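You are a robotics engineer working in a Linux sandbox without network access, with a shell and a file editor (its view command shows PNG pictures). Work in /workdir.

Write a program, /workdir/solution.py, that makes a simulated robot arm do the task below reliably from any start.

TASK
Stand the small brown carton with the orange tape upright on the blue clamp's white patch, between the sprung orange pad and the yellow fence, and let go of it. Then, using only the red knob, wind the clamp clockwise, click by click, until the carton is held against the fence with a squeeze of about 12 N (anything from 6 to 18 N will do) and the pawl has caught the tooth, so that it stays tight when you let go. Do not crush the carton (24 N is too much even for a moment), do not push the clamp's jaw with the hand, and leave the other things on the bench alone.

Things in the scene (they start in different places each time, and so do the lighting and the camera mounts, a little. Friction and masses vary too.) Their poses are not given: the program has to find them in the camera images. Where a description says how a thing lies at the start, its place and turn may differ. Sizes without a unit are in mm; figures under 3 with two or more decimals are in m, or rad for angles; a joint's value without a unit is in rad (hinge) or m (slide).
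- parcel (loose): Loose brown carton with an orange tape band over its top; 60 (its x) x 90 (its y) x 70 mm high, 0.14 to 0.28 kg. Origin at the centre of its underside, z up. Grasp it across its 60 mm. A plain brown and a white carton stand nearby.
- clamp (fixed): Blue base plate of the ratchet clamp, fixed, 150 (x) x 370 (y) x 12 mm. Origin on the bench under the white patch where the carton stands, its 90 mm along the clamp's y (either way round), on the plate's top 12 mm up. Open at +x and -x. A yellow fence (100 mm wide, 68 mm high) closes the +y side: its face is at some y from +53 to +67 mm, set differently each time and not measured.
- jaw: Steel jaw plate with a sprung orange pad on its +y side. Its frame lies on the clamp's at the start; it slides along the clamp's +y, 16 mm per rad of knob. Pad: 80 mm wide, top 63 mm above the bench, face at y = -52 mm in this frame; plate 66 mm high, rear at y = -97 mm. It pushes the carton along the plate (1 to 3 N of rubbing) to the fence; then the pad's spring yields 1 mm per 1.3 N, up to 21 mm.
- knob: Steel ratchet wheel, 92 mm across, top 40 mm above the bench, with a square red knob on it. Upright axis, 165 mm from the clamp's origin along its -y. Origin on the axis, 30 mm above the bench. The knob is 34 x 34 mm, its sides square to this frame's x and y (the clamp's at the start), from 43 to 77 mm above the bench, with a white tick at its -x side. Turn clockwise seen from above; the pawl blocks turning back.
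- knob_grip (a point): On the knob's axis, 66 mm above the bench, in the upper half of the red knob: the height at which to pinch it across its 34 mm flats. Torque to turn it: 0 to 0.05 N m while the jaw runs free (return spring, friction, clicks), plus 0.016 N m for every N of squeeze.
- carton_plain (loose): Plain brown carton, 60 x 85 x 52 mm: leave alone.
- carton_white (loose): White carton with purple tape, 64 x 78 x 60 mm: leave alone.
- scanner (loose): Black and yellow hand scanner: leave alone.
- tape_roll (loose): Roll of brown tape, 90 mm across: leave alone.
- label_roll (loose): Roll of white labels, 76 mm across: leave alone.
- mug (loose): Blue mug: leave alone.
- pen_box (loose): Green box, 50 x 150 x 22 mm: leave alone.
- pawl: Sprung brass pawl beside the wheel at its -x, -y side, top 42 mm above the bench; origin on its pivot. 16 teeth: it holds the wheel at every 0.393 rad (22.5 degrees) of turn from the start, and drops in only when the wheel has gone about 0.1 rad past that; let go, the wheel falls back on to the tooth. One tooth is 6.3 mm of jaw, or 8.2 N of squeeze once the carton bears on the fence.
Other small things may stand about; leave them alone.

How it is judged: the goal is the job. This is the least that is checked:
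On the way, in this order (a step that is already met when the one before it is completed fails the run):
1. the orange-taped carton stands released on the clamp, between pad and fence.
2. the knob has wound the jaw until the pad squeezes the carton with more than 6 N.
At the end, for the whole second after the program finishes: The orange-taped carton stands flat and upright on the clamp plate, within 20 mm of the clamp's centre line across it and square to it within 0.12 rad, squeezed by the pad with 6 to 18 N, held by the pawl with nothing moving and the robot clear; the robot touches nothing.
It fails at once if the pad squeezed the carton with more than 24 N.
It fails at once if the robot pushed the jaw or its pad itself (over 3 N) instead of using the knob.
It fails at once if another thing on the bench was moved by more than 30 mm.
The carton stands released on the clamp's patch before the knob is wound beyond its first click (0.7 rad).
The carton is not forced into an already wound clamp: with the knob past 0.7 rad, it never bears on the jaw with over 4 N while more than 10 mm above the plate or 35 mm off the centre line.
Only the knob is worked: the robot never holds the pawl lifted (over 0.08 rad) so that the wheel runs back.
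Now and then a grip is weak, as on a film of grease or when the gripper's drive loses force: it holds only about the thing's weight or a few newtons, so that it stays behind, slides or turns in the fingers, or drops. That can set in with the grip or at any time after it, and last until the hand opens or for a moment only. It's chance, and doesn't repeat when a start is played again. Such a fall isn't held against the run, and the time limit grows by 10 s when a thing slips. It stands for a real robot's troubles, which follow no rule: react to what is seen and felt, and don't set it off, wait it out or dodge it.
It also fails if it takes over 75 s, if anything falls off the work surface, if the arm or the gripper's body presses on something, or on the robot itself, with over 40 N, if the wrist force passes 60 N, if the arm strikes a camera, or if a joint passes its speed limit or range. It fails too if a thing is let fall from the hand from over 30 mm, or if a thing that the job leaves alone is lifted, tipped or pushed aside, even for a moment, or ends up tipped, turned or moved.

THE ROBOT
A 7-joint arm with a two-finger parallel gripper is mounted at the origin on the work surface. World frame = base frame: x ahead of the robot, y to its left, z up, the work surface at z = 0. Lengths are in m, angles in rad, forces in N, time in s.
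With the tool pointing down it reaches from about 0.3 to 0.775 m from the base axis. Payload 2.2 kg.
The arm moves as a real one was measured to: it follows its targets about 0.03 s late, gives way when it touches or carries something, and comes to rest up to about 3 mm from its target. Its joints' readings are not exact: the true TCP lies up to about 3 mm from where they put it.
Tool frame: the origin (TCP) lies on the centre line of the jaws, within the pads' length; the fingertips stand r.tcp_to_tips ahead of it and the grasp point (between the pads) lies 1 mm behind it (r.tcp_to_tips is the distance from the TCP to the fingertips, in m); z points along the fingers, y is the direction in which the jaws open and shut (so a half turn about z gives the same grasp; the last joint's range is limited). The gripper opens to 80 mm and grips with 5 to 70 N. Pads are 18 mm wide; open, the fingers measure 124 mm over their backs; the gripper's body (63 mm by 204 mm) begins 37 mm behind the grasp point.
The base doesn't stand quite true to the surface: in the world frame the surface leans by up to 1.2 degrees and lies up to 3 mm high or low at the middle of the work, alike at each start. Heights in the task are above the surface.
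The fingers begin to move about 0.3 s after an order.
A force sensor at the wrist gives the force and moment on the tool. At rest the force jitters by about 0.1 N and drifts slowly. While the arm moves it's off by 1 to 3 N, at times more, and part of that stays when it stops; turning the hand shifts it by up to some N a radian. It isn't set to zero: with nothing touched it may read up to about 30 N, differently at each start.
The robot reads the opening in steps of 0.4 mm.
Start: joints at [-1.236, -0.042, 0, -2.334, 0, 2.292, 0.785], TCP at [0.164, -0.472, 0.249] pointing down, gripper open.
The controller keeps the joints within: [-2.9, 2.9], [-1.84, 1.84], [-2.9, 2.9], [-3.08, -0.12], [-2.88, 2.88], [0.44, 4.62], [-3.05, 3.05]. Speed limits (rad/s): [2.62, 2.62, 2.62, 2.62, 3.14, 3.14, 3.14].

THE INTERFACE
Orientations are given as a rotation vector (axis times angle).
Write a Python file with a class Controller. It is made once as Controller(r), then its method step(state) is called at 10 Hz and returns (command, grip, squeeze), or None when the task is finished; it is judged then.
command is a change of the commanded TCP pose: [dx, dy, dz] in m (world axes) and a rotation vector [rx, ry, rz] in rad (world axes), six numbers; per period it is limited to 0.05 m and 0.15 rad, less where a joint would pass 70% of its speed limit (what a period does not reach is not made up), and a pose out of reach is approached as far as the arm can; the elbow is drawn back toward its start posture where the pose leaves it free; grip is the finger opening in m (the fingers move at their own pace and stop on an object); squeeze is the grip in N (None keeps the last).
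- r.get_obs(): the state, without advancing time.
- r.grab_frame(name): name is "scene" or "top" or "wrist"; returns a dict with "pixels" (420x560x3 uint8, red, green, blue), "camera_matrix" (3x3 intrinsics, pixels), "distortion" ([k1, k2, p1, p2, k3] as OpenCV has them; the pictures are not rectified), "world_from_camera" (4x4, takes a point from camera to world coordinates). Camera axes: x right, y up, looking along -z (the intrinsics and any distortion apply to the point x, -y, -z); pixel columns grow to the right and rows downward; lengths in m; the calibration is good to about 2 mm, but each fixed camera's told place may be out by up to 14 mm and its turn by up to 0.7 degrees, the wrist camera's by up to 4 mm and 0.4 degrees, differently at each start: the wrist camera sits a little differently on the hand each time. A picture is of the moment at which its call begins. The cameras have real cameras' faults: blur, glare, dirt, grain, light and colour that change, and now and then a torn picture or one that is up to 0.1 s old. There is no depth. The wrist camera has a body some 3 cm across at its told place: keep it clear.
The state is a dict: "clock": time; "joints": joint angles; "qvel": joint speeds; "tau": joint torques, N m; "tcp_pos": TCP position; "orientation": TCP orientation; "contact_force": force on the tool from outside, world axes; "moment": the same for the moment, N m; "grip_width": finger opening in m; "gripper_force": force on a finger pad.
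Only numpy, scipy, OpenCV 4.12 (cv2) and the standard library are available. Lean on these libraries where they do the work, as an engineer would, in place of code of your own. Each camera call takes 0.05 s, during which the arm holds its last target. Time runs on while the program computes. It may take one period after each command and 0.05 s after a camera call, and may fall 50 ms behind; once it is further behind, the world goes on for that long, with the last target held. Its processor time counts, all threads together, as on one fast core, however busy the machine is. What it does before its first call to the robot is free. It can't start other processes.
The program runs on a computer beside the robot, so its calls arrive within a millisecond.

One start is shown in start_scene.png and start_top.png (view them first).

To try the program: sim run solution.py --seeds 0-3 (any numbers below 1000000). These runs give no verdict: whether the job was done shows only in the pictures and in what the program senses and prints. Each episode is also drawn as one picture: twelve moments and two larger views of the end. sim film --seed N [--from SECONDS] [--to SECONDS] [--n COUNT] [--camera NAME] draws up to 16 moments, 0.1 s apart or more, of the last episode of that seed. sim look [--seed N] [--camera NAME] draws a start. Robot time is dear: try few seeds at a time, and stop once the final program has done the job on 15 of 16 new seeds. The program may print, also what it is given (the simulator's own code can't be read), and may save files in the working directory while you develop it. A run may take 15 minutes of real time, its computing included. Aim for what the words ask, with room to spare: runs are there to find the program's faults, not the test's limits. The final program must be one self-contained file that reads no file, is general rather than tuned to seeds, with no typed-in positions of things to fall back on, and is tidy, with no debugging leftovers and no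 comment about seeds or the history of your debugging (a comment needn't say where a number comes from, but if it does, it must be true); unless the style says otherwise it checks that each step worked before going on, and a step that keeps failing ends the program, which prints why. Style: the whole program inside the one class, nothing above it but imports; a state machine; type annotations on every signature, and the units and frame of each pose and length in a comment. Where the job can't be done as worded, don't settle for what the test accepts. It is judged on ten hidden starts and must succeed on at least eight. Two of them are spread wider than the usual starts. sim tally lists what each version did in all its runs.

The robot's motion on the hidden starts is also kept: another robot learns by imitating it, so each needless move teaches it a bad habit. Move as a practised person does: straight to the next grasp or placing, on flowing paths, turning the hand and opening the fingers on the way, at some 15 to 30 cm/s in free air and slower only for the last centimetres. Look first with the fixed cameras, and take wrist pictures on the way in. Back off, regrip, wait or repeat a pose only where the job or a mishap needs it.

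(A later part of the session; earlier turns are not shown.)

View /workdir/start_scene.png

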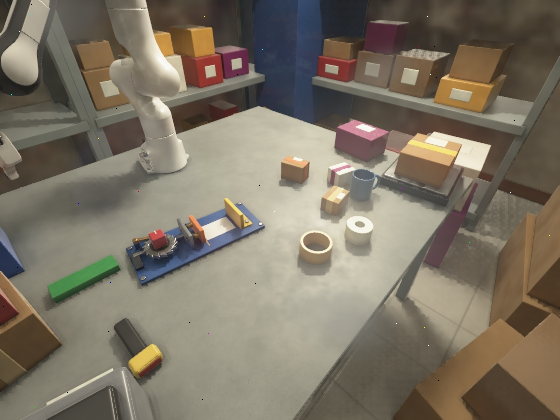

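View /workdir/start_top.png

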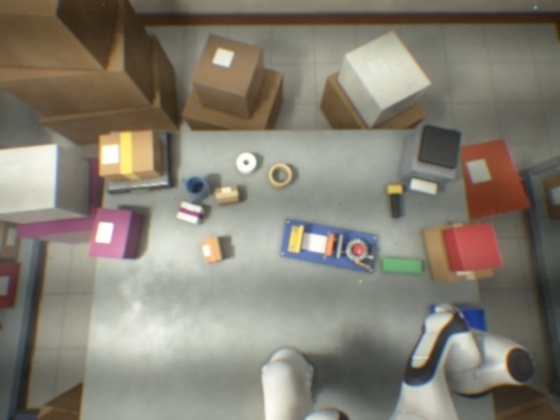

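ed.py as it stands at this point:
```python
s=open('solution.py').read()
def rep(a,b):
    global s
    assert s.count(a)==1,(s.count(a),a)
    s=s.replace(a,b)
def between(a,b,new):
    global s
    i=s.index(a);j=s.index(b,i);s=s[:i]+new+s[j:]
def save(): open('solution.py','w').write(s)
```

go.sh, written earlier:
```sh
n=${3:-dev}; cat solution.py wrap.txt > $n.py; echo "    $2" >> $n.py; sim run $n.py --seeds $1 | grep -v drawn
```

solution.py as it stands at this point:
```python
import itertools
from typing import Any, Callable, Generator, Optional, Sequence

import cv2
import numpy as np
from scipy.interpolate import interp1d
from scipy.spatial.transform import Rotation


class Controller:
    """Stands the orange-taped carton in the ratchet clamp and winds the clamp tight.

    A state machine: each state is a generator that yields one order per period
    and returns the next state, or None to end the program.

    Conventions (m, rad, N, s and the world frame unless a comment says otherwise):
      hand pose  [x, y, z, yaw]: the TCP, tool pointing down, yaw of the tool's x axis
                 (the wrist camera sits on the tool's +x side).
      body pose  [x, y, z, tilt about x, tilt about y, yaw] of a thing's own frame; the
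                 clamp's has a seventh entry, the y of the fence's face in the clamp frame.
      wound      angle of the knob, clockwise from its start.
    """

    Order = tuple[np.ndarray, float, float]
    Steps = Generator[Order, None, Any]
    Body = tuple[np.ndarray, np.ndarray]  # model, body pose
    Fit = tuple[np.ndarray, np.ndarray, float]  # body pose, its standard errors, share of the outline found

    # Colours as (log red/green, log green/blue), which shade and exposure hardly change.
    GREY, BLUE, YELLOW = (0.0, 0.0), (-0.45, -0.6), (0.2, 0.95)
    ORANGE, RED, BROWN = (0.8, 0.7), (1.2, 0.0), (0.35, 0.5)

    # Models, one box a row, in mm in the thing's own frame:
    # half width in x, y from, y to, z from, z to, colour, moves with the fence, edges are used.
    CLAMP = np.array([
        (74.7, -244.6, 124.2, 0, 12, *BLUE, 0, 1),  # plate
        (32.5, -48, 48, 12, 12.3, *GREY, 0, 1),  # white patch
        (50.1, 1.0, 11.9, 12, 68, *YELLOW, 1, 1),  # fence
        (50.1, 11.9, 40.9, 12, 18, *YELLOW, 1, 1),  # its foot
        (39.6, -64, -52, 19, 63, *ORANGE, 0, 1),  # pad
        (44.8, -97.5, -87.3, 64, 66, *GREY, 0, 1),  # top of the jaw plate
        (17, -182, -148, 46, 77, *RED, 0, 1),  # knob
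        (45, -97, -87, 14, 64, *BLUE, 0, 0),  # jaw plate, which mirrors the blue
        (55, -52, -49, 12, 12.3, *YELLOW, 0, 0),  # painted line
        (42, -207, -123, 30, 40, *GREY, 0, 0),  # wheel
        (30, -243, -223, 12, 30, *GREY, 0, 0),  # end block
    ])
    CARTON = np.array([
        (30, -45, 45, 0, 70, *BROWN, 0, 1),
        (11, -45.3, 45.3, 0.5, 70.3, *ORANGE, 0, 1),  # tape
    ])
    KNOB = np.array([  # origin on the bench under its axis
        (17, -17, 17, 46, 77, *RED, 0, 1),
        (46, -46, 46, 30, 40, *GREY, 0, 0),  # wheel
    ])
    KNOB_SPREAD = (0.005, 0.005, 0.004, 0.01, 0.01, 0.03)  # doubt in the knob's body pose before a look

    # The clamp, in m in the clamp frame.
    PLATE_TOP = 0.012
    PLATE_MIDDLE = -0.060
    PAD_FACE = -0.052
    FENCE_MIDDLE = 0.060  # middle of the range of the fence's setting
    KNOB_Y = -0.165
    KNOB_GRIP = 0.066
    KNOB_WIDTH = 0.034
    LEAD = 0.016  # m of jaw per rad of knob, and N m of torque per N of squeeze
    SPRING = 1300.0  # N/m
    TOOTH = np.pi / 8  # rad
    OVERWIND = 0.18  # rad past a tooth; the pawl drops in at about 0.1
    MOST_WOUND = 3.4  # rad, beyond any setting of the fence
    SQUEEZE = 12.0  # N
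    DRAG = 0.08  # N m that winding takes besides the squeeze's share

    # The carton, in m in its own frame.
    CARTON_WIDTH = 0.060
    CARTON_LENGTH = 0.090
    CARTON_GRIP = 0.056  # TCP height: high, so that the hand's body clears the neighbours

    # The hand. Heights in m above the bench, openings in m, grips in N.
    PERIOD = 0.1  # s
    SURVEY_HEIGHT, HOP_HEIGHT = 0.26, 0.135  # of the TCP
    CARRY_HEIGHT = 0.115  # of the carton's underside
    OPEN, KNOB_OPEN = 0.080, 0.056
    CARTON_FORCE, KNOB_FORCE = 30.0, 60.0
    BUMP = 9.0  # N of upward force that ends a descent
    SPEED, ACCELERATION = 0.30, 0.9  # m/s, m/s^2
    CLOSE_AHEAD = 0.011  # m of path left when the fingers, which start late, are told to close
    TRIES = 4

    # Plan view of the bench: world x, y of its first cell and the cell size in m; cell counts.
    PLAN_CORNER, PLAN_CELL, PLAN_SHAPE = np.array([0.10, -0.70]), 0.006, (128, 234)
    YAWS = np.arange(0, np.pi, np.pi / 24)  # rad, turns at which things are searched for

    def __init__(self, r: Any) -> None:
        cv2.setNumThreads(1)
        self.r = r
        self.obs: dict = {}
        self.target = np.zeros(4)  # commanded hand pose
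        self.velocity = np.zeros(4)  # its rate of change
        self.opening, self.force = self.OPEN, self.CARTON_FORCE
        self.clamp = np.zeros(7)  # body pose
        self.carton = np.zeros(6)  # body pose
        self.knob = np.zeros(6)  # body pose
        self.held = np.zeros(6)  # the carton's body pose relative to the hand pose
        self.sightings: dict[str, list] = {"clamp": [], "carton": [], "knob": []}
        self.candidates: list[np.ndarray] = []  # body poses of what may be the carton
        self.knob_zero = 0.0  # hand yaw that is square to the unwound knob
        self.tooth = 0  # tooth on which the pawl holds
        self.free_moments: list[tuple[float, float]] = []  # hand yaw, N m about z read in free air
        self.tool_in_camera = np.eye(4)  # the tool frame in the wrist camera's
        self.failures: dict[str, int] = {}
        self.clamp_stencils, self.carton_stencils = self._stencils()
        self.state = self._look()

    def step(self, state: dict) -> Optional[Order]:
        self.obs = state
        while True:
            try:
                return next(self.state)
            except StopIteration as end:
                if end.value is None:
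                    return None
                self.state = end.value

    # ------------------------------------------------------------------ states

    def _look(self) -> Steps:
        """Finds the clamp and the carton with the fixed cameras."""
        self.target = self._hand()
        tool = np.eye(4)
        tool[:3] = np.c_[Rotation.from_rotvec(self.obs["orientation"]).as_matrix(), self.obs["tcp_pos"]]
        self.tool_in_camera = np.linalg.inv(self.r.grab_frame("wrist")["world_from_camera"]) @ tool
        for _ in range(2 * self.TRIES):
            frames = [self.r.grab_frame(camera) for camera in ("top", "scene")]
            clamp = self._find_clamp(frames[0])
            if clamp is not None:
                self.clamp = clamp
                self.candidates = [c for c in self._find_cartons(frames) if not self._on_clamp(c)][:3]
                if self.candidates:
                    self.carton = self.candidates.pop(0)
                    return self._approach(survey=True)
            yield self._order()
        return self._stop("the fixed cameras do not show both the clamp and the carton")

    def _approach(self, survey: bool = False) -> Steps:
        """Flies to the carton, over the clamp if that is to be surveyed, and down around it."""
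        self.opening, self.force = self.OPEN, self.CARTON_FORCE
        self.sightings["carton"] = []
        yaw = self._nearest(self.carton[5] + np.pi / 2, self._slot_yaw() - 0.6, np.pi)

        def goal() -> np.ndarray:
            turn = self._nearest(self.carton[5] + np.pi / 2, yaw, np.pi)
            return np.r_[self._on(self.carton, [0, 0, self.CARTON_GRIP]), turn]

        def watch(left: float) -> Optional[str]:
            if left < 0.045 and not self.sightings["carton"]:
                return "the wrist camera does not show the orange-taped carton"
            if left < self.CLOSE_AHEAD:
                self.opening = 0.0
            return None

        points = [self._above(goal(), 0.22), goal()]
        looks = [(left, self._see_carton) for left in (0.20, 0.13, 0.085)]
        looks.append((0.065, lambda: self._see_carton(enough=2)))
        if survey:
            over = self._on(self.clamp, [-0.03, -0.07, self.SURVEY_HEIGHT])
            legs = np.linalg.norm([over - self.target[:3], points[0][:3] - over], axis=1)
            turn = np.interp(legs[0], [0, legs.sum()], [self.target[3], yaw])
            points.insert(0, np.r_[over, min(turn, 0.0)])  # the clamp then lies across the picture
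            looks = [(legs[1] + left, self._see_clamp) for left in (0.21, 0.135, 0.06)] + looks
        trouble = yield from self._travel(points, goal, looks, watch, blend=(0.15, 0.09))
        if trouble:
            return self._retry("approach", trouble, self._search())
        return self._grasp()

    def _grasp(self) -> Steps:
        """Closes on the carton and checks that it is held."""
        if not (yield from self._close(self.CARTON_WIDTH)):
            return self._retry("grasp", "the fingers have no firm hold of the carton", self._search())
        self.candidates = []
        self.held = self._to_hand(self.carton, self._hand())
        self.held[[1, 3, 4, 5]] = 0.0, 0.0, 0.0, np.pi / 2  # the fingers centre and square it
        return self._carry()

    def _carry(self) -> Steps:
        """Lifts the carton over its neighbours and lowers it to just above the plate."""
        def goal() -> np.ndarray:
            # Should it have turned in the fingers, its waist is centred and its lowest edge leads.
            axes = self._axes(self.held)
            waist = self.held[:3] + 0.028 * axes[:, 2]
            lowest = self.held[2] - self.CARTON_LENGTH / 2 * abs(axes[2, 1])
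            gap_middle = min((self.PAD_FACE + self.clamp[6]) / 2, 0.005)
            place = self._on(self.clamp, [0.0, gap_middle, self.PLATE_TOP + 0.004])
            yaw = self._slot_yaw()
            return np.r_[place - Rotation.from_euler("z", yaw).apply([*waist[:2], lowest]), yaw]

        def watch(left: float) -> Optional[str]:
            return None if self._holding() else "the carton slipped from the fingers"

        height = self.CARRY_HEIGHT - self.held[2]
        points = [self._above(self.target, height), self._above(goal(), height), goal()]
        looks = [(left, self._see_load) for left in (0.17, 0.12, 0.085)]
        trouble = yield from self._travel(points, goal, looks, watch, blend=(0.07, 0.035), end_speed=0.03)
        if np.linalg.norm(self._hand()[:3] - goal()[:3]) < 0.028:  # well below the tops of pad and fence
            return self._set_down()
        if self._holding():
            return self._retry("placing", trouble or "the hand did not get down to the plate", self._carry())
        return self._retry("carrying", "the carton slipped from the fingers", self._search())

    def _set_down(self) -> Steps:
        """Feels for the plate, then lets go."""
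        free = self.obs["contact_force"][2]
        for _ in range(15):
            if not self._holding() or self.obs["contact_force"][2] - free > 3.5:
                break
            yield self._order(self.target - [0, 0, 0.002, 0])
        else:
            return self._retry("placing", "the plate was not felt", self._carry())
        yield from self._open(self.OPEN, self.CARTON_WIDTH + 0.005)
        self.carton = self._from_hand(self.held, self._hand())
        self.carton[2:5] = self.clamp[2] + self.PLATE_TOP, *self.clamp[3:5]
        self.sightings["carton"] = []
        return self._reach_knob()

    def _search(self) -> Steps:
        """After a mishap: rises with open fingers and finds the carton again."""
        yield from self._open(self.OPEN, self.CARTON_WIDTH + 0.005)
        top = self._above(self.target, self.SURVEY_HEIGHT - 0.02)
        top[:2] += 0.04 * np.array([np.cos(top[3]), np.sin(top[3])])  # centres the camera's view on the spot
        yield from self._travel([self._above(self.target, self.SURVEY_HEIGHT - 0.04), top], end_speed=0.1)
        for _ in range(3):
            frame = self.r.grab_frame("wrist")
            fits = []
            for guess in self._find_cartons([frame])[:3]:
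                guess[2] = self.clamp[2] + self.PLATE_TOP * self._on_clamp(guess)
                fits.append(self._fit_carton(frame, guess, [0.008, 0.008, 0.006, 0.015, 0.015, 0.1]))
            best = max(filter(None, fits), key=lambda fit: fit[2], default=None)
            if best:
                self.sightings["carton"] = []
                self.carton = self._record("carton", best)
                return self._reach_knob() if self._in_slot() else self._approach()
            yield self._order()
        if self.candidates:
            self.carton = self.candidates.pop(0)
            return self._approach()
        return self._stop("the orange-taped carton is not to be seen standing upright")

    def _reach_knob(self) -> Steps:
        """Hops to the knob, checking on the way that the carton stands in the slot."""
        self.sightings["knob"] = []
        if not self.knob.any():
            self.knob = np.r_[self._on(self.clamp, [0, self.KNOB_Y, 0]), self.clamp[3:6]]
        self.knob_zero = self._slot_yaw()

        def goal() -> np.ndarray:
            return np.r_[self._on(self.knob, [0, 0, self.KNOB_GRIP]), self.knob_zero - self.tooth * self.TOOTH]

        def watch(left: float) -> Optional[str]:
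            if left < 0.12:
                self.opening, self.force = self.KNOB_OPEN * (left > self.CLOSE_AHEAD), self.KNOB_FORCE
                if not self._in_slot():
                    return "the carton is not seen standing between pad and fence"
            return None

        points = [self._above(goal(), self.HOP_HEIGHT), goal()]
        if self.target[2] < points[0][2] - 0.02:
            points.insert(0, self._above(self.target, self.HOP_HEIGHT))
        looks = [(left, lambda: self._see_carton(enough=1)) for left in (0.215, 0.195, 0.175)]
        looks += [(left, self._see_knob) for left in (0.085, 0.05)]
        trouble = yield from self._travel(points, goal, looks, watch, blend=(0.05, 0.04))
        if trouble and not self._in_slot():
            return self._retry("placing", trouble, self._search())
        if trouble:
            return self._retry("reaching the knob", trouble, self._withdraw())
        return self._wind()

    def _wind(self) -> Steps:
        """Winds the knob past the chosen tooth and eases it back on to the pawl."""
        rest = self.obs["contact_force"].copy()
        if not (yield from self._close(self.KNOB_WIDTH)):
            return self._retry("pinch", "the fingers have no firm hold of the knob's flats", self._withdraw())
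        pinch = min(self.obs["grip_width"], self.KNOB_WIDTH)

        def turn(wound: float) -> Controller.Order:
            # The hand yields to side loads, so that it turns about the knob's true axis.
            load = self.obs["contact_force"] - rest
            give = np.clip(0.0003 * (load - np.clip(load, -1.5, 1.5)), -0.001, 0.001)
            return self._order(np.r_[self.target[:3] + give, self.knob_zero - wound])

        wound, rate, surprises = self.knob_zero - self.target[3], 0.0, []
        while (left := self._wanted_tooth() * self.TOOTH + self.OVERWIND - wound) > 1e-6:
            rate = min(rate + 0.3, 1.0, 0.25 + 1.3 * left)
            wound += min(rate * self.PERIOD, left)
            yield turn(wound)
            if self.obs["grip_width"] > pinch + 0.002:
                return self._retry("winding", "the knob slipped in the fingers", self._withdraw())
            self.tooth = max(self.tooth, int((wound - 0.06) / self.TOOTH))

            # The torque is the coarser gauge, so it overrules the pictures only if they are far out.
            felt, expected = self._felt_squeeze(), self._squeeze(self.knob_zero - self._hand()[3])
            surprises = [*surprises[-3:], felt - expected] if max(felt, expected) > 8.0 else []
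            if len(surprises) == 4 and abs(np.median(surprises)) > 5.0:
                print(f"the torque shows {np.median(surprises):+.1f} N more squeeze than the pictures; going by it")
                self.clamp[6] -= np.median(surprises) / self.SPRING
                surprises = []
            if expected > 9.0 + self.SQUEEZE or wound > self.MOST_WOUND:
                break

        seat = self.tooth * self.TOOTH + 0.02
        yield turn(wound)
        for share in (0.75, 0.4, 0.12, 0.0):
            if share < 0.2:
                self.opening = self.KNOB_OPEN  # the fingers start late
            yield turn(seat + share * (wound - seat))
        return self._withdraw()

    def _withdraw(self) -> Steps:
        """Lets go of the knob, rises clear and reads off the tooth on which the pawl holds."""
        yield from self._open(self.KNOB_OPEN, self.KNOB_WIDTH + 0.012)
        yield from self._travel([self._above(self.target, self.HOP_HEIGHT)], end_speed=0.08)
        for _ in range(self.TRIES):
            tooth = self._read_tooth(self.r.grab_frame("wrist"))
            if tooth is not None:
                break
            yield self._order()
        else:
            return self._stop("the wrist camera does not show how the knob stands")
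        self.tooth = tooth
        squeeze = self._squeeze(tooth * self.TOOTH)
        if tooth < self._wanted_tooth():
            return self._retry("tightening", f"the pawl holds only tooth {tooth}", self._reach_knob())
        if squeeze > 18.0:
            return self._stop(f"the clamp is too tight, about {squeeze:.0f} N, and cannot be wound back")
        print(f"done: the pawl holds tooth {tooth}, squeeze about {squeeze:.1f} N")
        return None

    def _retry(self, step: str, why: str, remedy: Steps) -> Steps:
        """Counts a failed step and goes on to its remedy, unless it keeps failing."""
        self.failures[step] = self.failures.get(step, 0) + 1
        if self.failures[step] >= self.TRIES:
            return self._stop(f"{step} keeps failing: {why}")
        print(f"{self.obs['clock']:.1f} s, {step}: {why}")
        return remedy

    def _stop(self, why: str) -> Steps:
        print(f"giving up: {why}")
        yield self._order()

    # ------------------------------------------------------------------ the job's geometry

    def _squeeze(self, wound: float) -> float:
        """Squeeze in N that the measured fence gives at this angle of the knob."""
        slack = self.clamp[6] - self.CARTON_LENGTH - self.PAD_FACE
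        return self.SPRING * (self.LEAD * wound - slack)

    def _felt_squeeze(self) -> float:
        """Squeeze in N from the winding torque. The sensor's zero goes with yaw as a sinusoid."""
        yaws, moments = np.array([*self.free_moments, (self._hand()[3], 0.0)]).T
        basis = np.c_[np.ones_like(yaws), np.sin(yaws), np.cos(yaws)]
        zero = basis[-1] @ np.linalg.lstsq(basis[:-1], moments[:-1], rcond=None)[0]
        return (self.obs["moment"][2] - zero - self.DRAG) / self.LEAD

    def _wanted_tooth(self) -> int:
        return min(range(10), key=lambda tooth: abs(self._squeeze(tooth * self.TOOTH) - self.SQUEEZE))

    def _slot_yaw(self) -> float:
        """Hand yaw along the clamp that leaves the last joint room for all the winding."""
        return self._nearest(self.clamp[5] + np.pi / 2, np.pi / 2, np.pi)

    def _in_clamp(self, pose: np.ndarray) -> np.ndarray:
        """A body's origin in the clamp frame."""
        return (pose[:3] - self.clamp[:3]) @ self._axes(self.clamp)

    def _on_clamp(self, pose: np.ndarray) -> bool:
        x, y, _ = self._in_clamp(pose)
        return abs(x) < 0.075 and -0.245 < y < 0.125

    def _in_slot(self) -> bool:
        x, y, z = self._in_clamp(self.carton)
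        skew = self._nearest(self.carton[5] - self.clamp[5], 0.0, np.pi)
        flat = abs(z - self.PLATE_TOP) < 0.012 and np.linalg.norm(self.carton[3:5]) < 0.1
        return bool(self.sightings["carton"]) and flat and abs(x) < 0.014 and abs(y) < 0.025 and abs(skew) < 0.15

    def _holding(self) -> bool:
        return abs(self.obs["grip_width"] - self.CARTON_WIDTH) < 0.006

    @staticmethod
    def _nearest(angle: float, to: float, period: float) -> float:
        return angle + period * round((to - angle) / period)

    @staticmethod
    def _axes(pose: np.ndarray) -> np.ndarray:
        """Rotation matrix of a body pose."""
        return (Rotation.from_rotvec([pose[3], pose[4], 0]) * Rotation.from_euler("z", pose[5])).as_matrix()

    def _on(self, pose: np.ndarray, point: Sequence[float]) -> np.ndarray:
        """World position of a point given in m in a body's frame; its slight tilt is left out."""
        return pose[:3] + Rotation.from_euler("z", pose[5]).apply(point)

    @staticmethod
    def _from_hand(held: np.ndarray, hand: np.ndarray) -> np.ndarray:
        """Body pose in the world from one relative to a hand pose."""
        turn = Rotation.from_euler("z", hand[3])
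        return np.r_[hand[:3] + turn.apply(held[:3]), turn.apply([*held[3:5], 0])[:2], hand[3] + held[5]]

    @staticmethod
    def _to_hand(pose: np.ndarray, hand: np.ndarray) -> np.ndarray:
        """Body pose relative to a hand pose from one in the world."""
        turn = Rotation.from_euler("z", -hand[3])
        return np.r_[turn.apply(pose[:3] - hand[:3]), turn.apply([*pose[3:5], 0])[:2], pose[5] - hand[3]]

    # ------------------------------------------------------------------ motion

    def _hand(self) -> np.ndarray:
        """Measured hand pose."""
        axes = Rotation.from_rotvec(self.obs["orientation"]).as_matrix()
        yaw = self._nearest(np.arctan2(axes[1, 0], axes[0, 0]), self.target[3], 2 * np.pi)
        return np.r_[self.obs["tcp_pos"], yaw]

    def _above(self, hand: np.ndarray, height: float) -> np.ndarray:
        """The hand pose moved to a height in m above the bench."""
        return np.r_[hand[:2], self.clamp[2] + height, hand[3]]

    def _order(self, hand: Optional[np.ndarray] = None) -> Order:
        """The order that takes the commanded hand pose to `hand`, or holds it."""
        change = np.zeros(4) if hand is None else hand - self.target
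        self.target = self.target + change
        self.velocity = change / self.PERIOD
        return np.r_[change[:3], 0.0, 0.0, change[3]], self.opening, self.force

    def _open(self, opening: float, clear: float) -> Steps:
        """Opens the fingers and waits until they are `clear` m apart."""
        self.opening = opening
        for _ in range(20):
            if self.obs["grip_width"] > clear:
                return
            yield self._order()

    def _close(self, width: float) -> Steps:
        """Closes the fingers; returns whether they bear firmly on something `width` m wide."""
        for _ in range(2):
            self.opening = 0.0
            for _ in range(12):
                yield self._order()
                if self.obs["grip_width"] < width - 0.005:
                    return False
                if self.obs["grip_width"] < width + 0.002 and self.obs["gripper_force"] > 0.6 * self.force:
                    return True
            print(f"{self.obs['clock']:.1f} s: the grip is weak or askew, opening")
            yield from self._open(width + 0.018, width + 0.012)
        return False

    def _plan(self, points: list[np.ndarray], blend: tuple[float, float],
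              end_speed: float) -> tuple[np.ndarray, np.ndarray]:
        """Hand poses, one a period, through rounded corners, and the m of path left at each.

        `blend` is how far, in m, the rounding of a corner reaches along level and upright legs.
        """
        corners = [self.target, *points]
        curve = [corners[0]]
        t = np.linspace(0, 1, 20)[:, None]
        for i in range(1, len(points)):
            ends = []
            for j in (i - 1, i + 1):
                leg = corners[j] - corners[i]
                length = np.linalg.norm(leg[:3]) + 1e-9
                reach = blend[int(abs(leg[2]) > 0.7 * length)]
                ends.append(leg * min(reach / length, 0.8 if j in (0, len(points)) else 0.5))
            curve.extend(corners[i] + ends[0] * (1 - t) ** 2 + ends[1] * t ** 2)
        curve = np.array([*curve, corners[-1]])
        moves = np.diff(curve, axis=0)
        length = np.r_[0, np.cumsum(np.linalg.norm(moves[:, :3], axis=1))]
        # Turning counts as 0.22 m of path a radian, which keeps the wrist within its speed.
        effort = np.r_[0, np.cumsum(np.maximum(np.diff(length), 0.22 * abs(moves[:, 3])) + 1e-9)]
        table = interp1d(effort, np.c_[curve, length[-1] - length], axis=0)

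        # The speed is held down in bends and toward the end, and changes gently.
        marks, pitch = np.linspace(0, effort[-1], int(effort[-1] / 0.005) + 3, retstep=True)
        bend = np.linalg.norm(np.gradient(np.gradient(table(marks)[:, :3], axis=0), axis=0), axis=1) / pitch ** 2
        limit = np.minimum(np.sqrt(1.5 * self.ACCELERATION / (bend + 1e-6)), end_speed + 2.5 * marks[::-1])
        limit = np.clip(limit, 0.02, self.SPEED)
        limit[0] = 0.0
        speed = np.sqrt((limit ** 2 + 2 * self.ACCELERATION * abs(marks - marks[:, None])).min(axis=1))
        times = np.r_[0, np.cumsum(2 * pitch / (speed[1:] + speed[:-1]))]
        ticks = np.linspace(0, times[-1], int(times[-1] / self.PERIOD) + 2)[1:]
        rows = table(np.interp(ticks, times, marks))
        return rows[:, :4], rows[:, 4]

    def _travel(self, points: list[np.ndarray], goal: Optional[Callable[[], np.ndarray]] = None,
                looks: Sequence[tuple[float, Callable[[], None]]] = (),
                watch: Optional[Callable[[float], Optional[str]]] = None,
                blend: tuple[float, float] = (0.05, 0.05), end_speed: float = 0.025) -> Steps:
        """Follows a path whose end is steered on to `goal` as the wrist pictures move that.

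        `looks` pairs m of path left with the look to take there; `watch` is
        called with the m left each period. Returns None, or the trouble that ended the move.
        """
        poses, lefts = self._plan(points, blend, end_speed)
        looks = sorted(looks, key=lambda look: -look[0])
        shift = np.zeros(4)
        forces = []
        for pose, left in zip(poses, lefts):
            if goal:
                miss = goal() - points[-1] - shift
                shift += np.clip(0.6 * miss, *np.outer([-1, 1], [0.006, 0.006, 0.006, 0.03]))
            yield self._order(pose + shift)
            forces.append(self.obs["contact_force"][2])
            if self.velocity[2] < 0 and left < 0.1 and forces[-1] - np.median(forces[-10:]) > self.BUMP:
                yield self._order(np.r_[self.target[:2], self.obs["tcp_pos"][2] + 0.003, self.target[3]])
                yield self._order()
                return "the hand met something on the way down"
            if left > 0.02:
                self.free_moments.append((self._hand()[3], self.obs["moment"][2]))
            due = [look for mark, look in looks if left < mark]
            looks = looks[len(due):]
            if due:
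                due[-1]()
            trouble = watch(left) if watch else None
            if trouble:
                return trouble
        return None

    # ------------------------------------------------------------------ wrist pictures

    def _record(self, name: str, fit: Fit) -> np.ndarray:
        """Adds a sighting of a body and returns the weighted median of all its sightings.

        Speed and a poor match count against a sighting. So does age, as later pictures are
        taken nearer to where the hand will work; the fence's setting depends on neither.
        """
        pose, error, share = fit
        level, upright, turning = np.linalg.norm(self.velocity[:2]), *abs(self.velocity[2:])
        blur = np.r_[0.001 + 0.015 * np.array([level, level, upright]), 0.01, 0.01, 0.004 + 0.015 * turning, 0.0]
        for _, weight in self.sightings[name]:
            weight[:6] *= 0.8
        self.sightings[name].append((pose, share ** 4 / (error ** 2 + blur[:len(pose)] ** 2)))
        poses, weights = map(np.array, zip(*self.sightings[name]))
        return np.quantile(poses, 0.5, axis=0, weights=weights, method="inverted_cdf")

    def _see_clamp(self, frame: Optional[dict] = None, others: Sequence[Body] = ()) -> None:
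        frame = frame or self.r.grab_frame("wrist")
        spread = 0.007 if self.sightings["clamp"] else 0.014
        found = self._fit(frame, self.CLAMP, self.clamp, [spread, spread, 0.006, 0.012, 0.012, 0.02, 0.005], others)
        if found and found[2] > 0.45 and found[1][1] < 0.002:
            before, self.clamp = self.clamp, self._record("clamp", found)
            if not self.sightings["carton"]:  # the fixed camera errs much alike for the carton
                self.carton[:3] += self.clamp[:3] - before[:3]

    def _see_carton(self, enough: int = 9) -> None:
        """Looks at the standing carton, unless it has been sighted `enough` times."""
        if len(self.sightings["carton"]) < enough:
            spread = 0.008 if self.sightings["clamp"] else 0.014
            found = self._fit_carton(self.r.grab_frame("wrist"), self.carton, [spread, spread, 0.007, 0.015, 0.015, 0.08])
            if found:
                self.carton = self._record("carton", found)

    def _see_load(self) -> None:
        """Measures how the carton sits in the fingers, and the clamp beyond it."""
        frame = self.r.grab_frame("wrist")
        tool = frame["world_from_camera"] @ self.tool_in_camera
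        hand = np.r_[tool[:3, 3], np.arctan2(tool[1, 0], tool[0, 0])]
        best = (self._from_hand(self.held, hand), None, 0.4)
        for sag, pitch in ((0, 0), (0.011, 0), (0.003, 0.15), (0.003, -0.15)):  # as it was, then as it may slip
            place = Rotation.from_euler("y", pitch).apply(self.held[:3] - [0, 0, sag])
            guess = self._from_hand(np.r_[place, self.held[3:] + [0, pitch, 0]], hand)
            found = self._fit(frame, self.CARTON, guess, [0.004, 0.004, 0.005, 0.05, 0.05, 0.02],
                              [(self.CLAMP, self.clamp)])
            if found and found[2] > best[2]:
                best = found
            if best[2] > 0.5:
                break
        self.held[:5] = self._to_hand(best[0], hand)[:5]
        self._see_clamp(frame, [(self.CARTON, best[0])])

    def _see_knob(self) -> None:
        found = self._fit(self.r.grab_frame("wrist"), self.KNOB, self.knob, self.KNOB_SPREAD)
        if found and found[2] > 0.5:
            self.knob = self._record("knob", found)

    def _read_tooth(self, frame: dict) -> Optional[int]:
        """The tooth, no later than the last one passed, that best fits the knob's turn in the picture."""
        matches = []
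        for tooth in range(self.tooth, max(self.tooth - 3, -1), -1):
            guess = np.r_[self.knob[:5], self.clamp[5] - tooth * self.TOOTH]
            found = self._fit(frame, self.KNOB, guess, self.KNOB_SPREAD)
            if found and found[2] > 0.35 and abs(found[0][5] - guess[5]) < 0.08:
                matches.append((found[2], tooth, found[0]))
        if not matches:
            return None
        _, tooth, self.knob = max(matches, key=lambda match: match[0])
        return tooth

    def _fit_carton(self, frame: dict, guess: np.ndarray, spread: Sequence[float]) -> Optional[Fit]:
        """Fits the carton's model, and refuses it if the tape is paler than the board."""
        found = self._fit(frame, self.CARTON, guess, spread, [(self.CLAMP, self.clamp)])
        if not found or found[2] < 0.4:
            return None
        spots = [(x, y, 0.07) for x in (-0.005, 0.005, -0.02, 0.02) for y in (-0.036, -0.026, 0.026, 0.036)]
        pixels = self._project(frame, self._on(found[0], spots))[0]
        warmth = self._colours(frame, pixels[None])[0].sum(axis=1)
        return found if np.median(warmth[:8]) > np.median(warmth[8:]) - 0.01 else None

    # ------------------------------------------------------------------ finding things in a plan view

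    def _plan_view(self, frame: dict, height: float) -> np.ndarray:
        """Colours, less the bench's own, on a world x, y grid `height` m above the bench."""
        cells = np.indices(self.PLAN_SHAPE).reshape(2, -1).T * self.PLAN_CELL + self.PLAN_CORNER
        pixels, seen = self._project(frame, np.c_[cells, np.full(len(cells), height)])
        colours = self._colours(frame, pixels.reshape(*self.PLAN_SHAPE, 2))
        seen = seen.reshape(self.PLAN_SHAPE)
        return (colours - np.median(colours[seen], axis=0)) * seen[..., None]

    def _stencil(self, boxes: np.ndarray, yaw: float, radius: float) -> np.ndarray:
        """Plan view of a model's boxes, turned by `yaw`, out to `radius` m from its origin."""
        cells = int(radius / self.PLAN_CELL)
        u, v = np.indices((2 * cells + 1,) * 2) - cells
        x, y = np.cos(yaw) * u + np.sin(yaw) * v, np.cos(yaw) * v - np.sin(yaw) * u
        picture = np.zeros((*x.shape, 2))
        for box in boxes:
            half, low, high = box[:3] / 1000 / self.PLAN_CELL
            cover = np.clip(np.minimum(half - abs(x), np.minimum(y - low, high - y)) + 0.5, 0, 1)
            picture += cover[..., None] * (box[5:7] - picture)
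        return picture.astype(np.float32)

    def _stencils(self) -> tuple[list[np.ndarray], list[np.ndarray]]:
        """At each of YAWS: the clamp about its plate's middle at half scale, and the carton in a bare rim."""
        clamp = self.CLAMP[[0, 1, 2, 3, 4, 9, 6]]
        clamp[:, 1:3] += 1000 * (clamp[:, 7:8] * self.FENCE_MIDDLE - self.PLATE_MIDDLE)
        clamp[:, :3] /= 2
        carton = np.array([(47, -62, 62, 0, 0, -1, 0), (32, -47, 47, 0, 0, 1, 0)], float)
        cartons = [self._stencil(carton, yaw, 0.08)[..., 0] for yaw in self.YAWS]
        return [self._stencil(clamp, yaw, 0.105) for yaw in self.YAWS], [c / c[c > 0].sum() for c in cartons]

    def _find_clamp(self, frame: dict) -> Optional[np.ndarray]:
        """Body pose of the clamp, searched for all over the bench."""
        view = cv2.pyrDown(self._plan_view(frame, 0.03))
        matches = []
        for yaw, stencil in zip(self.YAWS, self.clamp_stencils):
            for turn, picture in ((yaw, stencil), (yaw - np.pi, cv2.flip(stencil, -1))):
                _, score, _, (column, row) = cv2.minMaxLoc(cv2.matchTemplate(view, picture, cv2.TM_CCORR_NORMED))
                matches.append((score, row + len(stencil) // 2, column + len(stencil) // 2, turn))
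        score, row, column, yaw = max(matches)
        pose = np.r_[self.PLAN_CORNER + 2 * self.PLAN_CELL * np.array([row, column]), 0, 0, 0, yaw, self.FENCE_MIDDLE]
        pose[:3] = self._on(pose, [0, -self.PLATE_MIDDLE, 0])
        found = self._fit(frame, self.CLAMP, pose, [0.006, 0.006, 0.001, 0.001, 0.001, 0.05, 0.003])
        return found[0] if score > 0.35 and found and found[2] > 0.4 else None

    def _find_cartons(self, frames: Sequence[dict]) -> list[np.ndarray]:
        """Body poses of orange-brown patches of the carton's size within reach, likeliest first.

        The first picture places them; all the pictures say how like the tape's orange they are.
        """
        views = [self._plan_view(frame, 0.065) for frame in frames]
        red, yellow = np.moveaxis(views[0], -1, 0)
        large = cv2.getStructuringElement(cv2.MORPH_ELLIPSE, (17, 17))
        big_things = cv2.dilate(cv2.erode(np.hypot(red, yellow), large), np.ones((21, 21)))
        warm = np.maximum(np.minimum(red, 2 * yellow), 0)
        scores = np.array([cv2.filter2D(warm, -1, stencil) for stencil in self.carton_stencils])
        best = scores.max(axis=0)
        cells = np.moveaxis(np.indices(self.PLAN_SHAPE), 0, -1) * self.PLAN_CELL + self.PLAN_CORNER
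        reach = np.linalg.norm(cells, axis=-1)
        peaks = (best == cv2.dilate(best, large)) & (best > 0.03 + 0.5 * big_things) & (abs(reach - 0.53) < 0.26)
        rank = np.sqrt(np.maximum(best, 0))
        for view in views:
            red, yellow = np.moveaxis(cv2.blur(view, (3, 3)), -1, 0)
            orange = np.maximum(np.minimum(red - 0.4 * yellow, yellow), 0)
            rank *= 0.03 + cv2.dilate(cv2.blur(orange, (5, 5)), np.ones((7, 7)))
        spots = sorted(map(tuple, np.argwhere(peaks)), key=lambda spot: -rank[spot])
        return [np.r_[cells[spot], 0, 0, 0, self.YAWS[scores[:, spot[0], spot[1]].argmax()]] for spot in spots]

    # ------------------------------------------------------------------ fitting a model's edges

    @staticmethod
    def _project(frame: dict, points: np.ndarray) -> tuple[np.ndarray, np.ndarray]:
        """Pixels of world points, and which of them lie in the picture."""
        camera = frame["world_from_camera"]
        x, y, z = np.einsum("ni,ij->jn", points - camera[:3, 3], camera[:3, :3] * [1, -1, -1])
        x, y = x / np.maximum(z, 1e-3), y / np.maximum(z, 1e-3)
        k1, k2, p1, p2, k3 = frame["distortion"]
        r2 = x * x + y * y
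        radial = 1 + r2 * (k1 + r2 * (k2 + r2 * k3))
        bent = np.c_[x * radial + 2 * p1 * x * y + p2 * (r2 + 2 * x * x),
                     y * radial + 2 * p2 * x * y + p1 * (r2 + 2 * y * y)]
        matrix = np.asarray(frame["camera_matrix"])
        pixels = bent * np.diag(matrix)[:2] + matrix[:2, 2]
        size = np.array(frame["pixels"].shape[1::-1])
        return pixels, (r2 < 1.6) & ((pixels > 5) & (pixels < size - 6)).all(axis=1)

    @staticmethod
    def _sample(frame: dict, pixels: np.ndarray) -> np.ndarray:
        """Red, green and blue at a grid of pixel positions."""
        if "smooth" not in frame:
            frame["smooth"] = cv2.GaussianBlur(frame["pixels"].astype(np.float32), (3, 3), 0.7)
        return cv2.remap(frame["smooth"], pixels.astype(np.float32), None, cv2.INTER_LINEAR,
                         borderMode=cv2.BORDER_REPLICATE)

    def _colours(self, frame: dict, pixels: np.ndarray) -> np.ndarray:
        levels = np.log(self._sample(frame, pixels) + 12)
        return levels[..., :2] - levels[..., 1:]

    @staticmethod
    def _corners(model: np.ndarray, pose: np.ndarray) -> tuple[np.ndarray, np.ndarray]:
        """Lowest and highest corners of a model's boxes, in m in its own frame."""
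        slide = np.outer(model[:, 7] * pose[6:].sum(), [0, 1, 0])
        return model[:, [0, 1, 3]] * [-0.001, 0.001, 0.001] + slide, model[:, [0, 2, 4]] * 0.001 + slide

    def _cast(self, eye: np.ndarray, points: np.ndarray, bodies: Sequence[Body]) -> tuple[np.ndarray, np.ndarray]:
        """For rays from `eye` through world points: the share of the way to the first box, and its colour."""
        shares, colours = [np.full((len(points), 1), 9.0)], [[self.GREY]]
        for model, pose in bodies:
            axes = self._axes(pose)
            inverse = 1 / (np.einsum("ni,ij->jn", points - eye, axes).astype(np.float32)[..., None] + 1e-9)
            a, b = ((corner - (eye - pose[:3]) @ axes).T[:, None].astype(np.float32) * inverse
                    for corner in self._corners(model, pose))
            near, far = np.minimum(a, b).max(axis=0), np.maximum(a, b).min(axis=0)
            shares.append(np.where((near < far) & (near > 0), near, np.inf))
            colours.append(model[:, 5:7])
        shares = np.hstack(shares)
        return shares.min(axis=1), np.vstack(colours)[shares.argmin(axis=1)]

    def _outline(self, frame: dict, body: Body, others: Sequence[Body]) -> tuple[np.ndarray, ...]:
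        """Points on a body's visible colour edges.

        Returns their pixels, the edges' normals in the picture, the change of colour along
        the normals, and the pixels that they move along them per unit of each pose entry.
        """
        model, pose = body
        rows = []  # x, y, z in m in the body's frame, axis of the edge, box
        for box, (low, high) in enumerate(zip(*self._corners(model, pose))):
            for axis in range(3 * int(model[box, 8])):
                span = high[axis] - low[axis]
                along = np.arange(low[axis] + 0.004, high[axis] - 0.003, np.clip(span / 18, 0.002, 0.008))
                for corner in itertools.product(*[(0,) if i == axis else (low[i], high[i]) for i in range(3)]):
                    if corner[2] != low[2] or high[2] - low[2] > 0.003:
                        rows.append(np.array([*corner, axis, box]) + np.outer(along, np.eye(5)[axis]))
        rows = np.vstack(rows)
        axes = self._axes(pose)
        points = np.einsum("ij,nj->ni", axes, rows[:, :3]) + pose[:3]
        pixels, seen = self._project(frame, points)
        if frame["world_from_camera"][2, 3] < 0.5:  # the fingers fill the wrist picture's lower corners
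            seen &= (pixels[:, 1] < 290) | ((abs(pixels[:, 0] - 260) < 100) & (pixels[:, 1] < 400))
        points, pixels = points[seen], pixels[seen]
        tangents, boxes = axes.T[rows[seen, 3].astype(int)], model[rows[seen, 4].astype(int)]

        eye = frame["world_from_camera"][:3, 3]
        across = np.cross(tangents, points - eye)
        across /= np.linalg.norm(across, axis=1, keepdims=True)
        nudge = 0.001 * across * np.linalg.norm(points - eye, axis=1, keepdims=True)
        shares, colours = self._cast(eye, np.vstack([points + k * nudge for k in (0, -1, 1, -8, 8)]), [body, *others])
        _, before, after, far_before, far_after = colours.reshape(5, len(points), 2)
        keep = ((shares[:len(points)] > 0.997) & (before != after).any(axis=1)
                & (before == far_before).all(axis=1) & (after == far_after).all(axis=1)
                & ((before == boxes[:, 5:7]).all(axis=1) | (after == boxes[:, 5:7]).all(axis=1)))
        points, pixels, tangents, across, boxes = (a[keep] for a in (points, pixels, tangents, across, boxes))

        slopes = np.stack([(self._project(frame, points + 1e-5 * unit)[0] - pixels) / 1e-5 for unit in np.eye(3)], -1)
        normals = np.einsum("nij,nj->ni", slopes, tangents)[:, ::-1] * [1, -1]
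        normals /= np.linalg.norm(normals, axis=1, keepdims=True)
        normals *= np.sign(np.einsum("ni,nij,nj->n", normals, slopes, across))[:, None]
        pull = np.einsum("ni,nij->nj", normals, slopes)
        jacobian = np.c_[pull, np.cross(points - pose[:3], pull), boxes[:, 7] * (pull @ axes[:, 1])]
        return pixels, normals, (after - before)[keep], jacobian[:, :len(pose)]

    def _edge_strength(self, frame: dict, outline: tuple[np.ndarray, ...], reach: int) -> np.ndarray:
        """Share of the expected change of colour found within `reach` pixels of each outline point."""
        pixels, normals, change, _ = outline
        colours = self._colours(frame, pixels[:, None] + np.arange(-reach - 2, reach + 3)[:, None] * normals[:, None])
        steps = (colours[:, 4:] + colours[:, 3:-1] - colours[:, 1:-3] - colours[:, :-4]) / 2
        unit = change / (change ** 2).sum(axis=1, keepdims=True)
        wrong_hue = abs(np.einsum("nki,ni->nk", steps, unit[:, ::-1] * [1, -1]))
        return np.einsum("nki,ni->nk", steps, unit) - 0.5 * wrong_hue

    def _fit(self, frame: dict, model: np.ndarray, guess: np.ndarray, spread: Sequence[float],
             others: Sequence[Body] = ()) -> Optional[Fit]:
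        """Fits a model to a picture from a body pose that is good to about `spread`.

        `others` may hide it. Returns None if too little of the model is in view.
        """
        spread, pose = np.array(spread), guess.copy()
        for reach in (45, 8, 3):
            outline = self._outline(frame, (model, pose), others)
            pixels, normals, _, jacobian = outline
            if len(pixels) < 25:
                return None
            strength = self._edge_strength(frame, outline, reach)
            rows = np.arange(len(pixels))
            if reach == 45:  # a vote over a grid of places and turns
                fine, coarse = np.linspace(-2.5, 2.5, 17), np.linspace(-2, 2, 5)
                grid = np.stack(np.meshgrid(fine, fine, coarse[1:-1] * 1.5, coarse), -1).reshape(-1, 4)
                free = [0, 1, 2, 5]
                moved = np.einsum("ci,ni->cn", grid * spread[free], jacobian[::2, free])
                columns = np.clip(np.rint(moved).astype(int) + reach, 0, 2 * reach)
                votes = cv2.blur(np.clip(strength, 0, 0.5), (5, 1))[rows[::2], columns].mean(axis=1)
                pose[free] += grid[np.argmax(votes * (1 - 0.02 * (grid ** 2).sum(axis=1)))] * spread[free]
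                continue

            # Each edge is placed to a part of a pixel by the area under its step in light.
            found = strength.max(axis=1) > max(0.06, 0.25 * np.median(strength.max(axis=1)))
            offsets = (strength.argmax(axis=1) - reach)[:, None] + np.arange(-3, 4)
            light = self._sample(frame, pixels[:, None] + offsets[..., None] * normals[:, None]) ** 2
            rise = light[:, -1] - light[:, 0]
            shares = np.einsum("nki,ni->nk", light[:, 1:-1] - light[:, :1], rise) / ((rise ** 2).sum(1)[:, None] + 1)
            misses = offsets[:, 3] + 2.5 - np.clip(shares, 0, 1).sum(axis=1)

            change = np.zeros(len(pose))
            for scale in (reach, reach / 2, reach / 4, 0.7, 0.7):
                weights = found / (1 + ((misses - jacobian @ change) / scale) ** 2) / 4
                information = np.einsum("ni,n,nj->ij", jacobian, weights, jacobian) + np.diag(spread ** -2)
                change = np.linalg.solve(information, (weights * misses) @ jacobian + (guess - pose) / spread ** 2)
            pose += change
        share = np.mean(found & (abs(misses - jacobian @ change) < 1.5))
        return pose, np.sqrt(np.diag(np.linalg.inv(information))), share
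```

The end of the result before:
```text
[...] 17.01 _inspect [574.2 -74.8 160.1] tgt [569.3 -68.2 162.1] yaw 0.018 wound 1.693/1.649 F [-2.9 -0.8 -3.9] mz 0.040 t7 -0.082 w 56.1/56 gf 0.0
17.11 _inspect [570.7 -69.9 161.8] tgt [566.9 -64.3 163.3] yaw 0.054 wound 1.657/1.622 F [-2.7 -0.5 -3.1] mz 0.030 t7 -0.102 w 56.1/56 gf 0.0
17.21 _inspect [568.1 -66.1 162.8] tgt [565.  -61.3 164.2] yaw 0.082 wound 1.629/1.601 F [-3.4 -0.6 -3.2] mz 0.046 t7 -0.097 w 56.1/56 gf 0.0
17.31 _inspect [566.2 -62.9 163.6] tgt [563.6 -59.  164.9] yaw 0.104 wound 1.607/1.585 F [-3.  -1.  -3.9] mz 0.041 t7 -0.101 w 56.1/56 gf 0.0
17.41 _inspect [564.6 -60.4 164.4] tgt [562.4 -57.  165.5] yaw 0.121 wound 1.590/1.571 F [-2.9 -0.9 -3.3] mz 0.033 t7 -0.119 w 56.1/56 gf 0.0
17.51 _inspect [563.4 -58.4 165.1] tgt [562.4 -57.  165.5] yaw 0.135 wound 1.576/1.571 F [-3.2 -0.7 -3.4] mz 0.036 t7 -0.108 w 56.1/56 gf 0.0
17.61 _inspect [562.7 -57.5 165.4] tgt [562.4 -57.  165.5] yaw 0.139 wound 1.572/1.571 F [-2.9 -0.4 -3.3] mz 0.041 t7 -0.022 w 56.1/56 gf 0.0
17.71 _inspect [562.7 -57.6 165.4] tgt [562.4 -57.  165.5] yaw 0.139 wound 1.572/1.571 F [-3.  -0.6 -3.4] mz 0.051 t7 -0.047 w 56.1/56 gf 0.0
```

```bash
cd /workdir; python3 - <<'E'
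import ed;from ed import rep,between
rep("CARTON_GRIP = 0.056","CARTON_GRIP = 0.058")
rep('''        if trouble:
            return self._retry("approach"''','''        if trouble and np.linalg.norm(self._hand()[:3] - goal()[:3]) > 0.008:
            return self._retry("approach"''')
ed.save()
E
(sh go.sh 13 "FAULT=('open','_carry',-0.01,0.5)" fa > o1 &
sh go.sh 14 "FAULT=('open','_carry',0.7,0.5)" fb > o2 &
sh go.sh 15 "FAULT=('weak','_wind',2.4,1.0)" fc > o3 &
sh go.sh 16 "FAULT=('fence','_wind',0.2,1.0);DF=.007" fd > o4; wait); cat o1 o2 o3 o4; python3 insp.py $(ls -t data/run_* | head -4)
```

```text
seed 13: ran (21.64 s, 0.09 s of it while the program computed)
  peaks (forces smoothed over 0.04 s; joint_speed as a share of its limit): {'wrist_N': 9.37, 'joint_speed': 0.4}
  printed:
    5.6 s, carrying: the carton slipped from the fingers
    done: the pawl holds tooth 6, squeeze about 12.4 N
    data/run_218703120.pkl
1 run
seed 14: ran (13.09 s, 0.14 s of it while the program computed)
  peaks (forces smoothed over 0.04 s; joint_speed as a share of its limit): {'wrist_N': 4.99, 'joint_speed': 0.36}
  printed:
    6.6 s, carrying: the carton slipped from the fingers
    9.4 s, grasp: the fingers have no firm hold of the carton
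    giving up: the orange-taped carton is not to be seen standing upright
    data/run_218686189.pkl
1 run
seed 15: ran (18.16 s, 0.11 s of it while the program computed)
  peaks (forces smoothed over 0.04 s; joint_speed as a share of its limit): {'wrist_N': 10.94, 'joint_speed': 0.39}
  printed:
    done: the pawl holds tooth 4, squeeze about 11.8 N
    data/run_218696020.pkl
1 run
seed 16: ran (17.52 s, 0.07 s of it while the program computed)
  peaks (forces smoothed over 0.04 s; joint_speed as a share of its limit): {'wrist_N': 7.97, 'joint_speed': 0.53}
  printed:
    the torque shows +10.8 N more squeeze than the pictures; going by it
    done: the pawl holds tooth 4, squeeze about 14.5 N
    data/run_218697007.pkl
1 run
data/run_218703120.pkl tooth 6 fence 66.1/67.1 carton [ 0.4 21.8 13.4] skew 0.002 tilt [-0.     0.001] SQ pad 11.8 predicted 12.4
data/run_218697007.pkl tooth 4 fence 52.0/53.8 carton [-0.4  8.1 12.7] skew 0.002 tilt [-0.002 -0.001] SQ pad 13.2 predicted 14.5
data/run_218696020.pkl tooth 4 fence 54.0/55.3 carton [ 0.7  9.5 13.6] skew 0.000 tilt [-0.001  0.002] SQ pad 10.6 predicted 11.8
```

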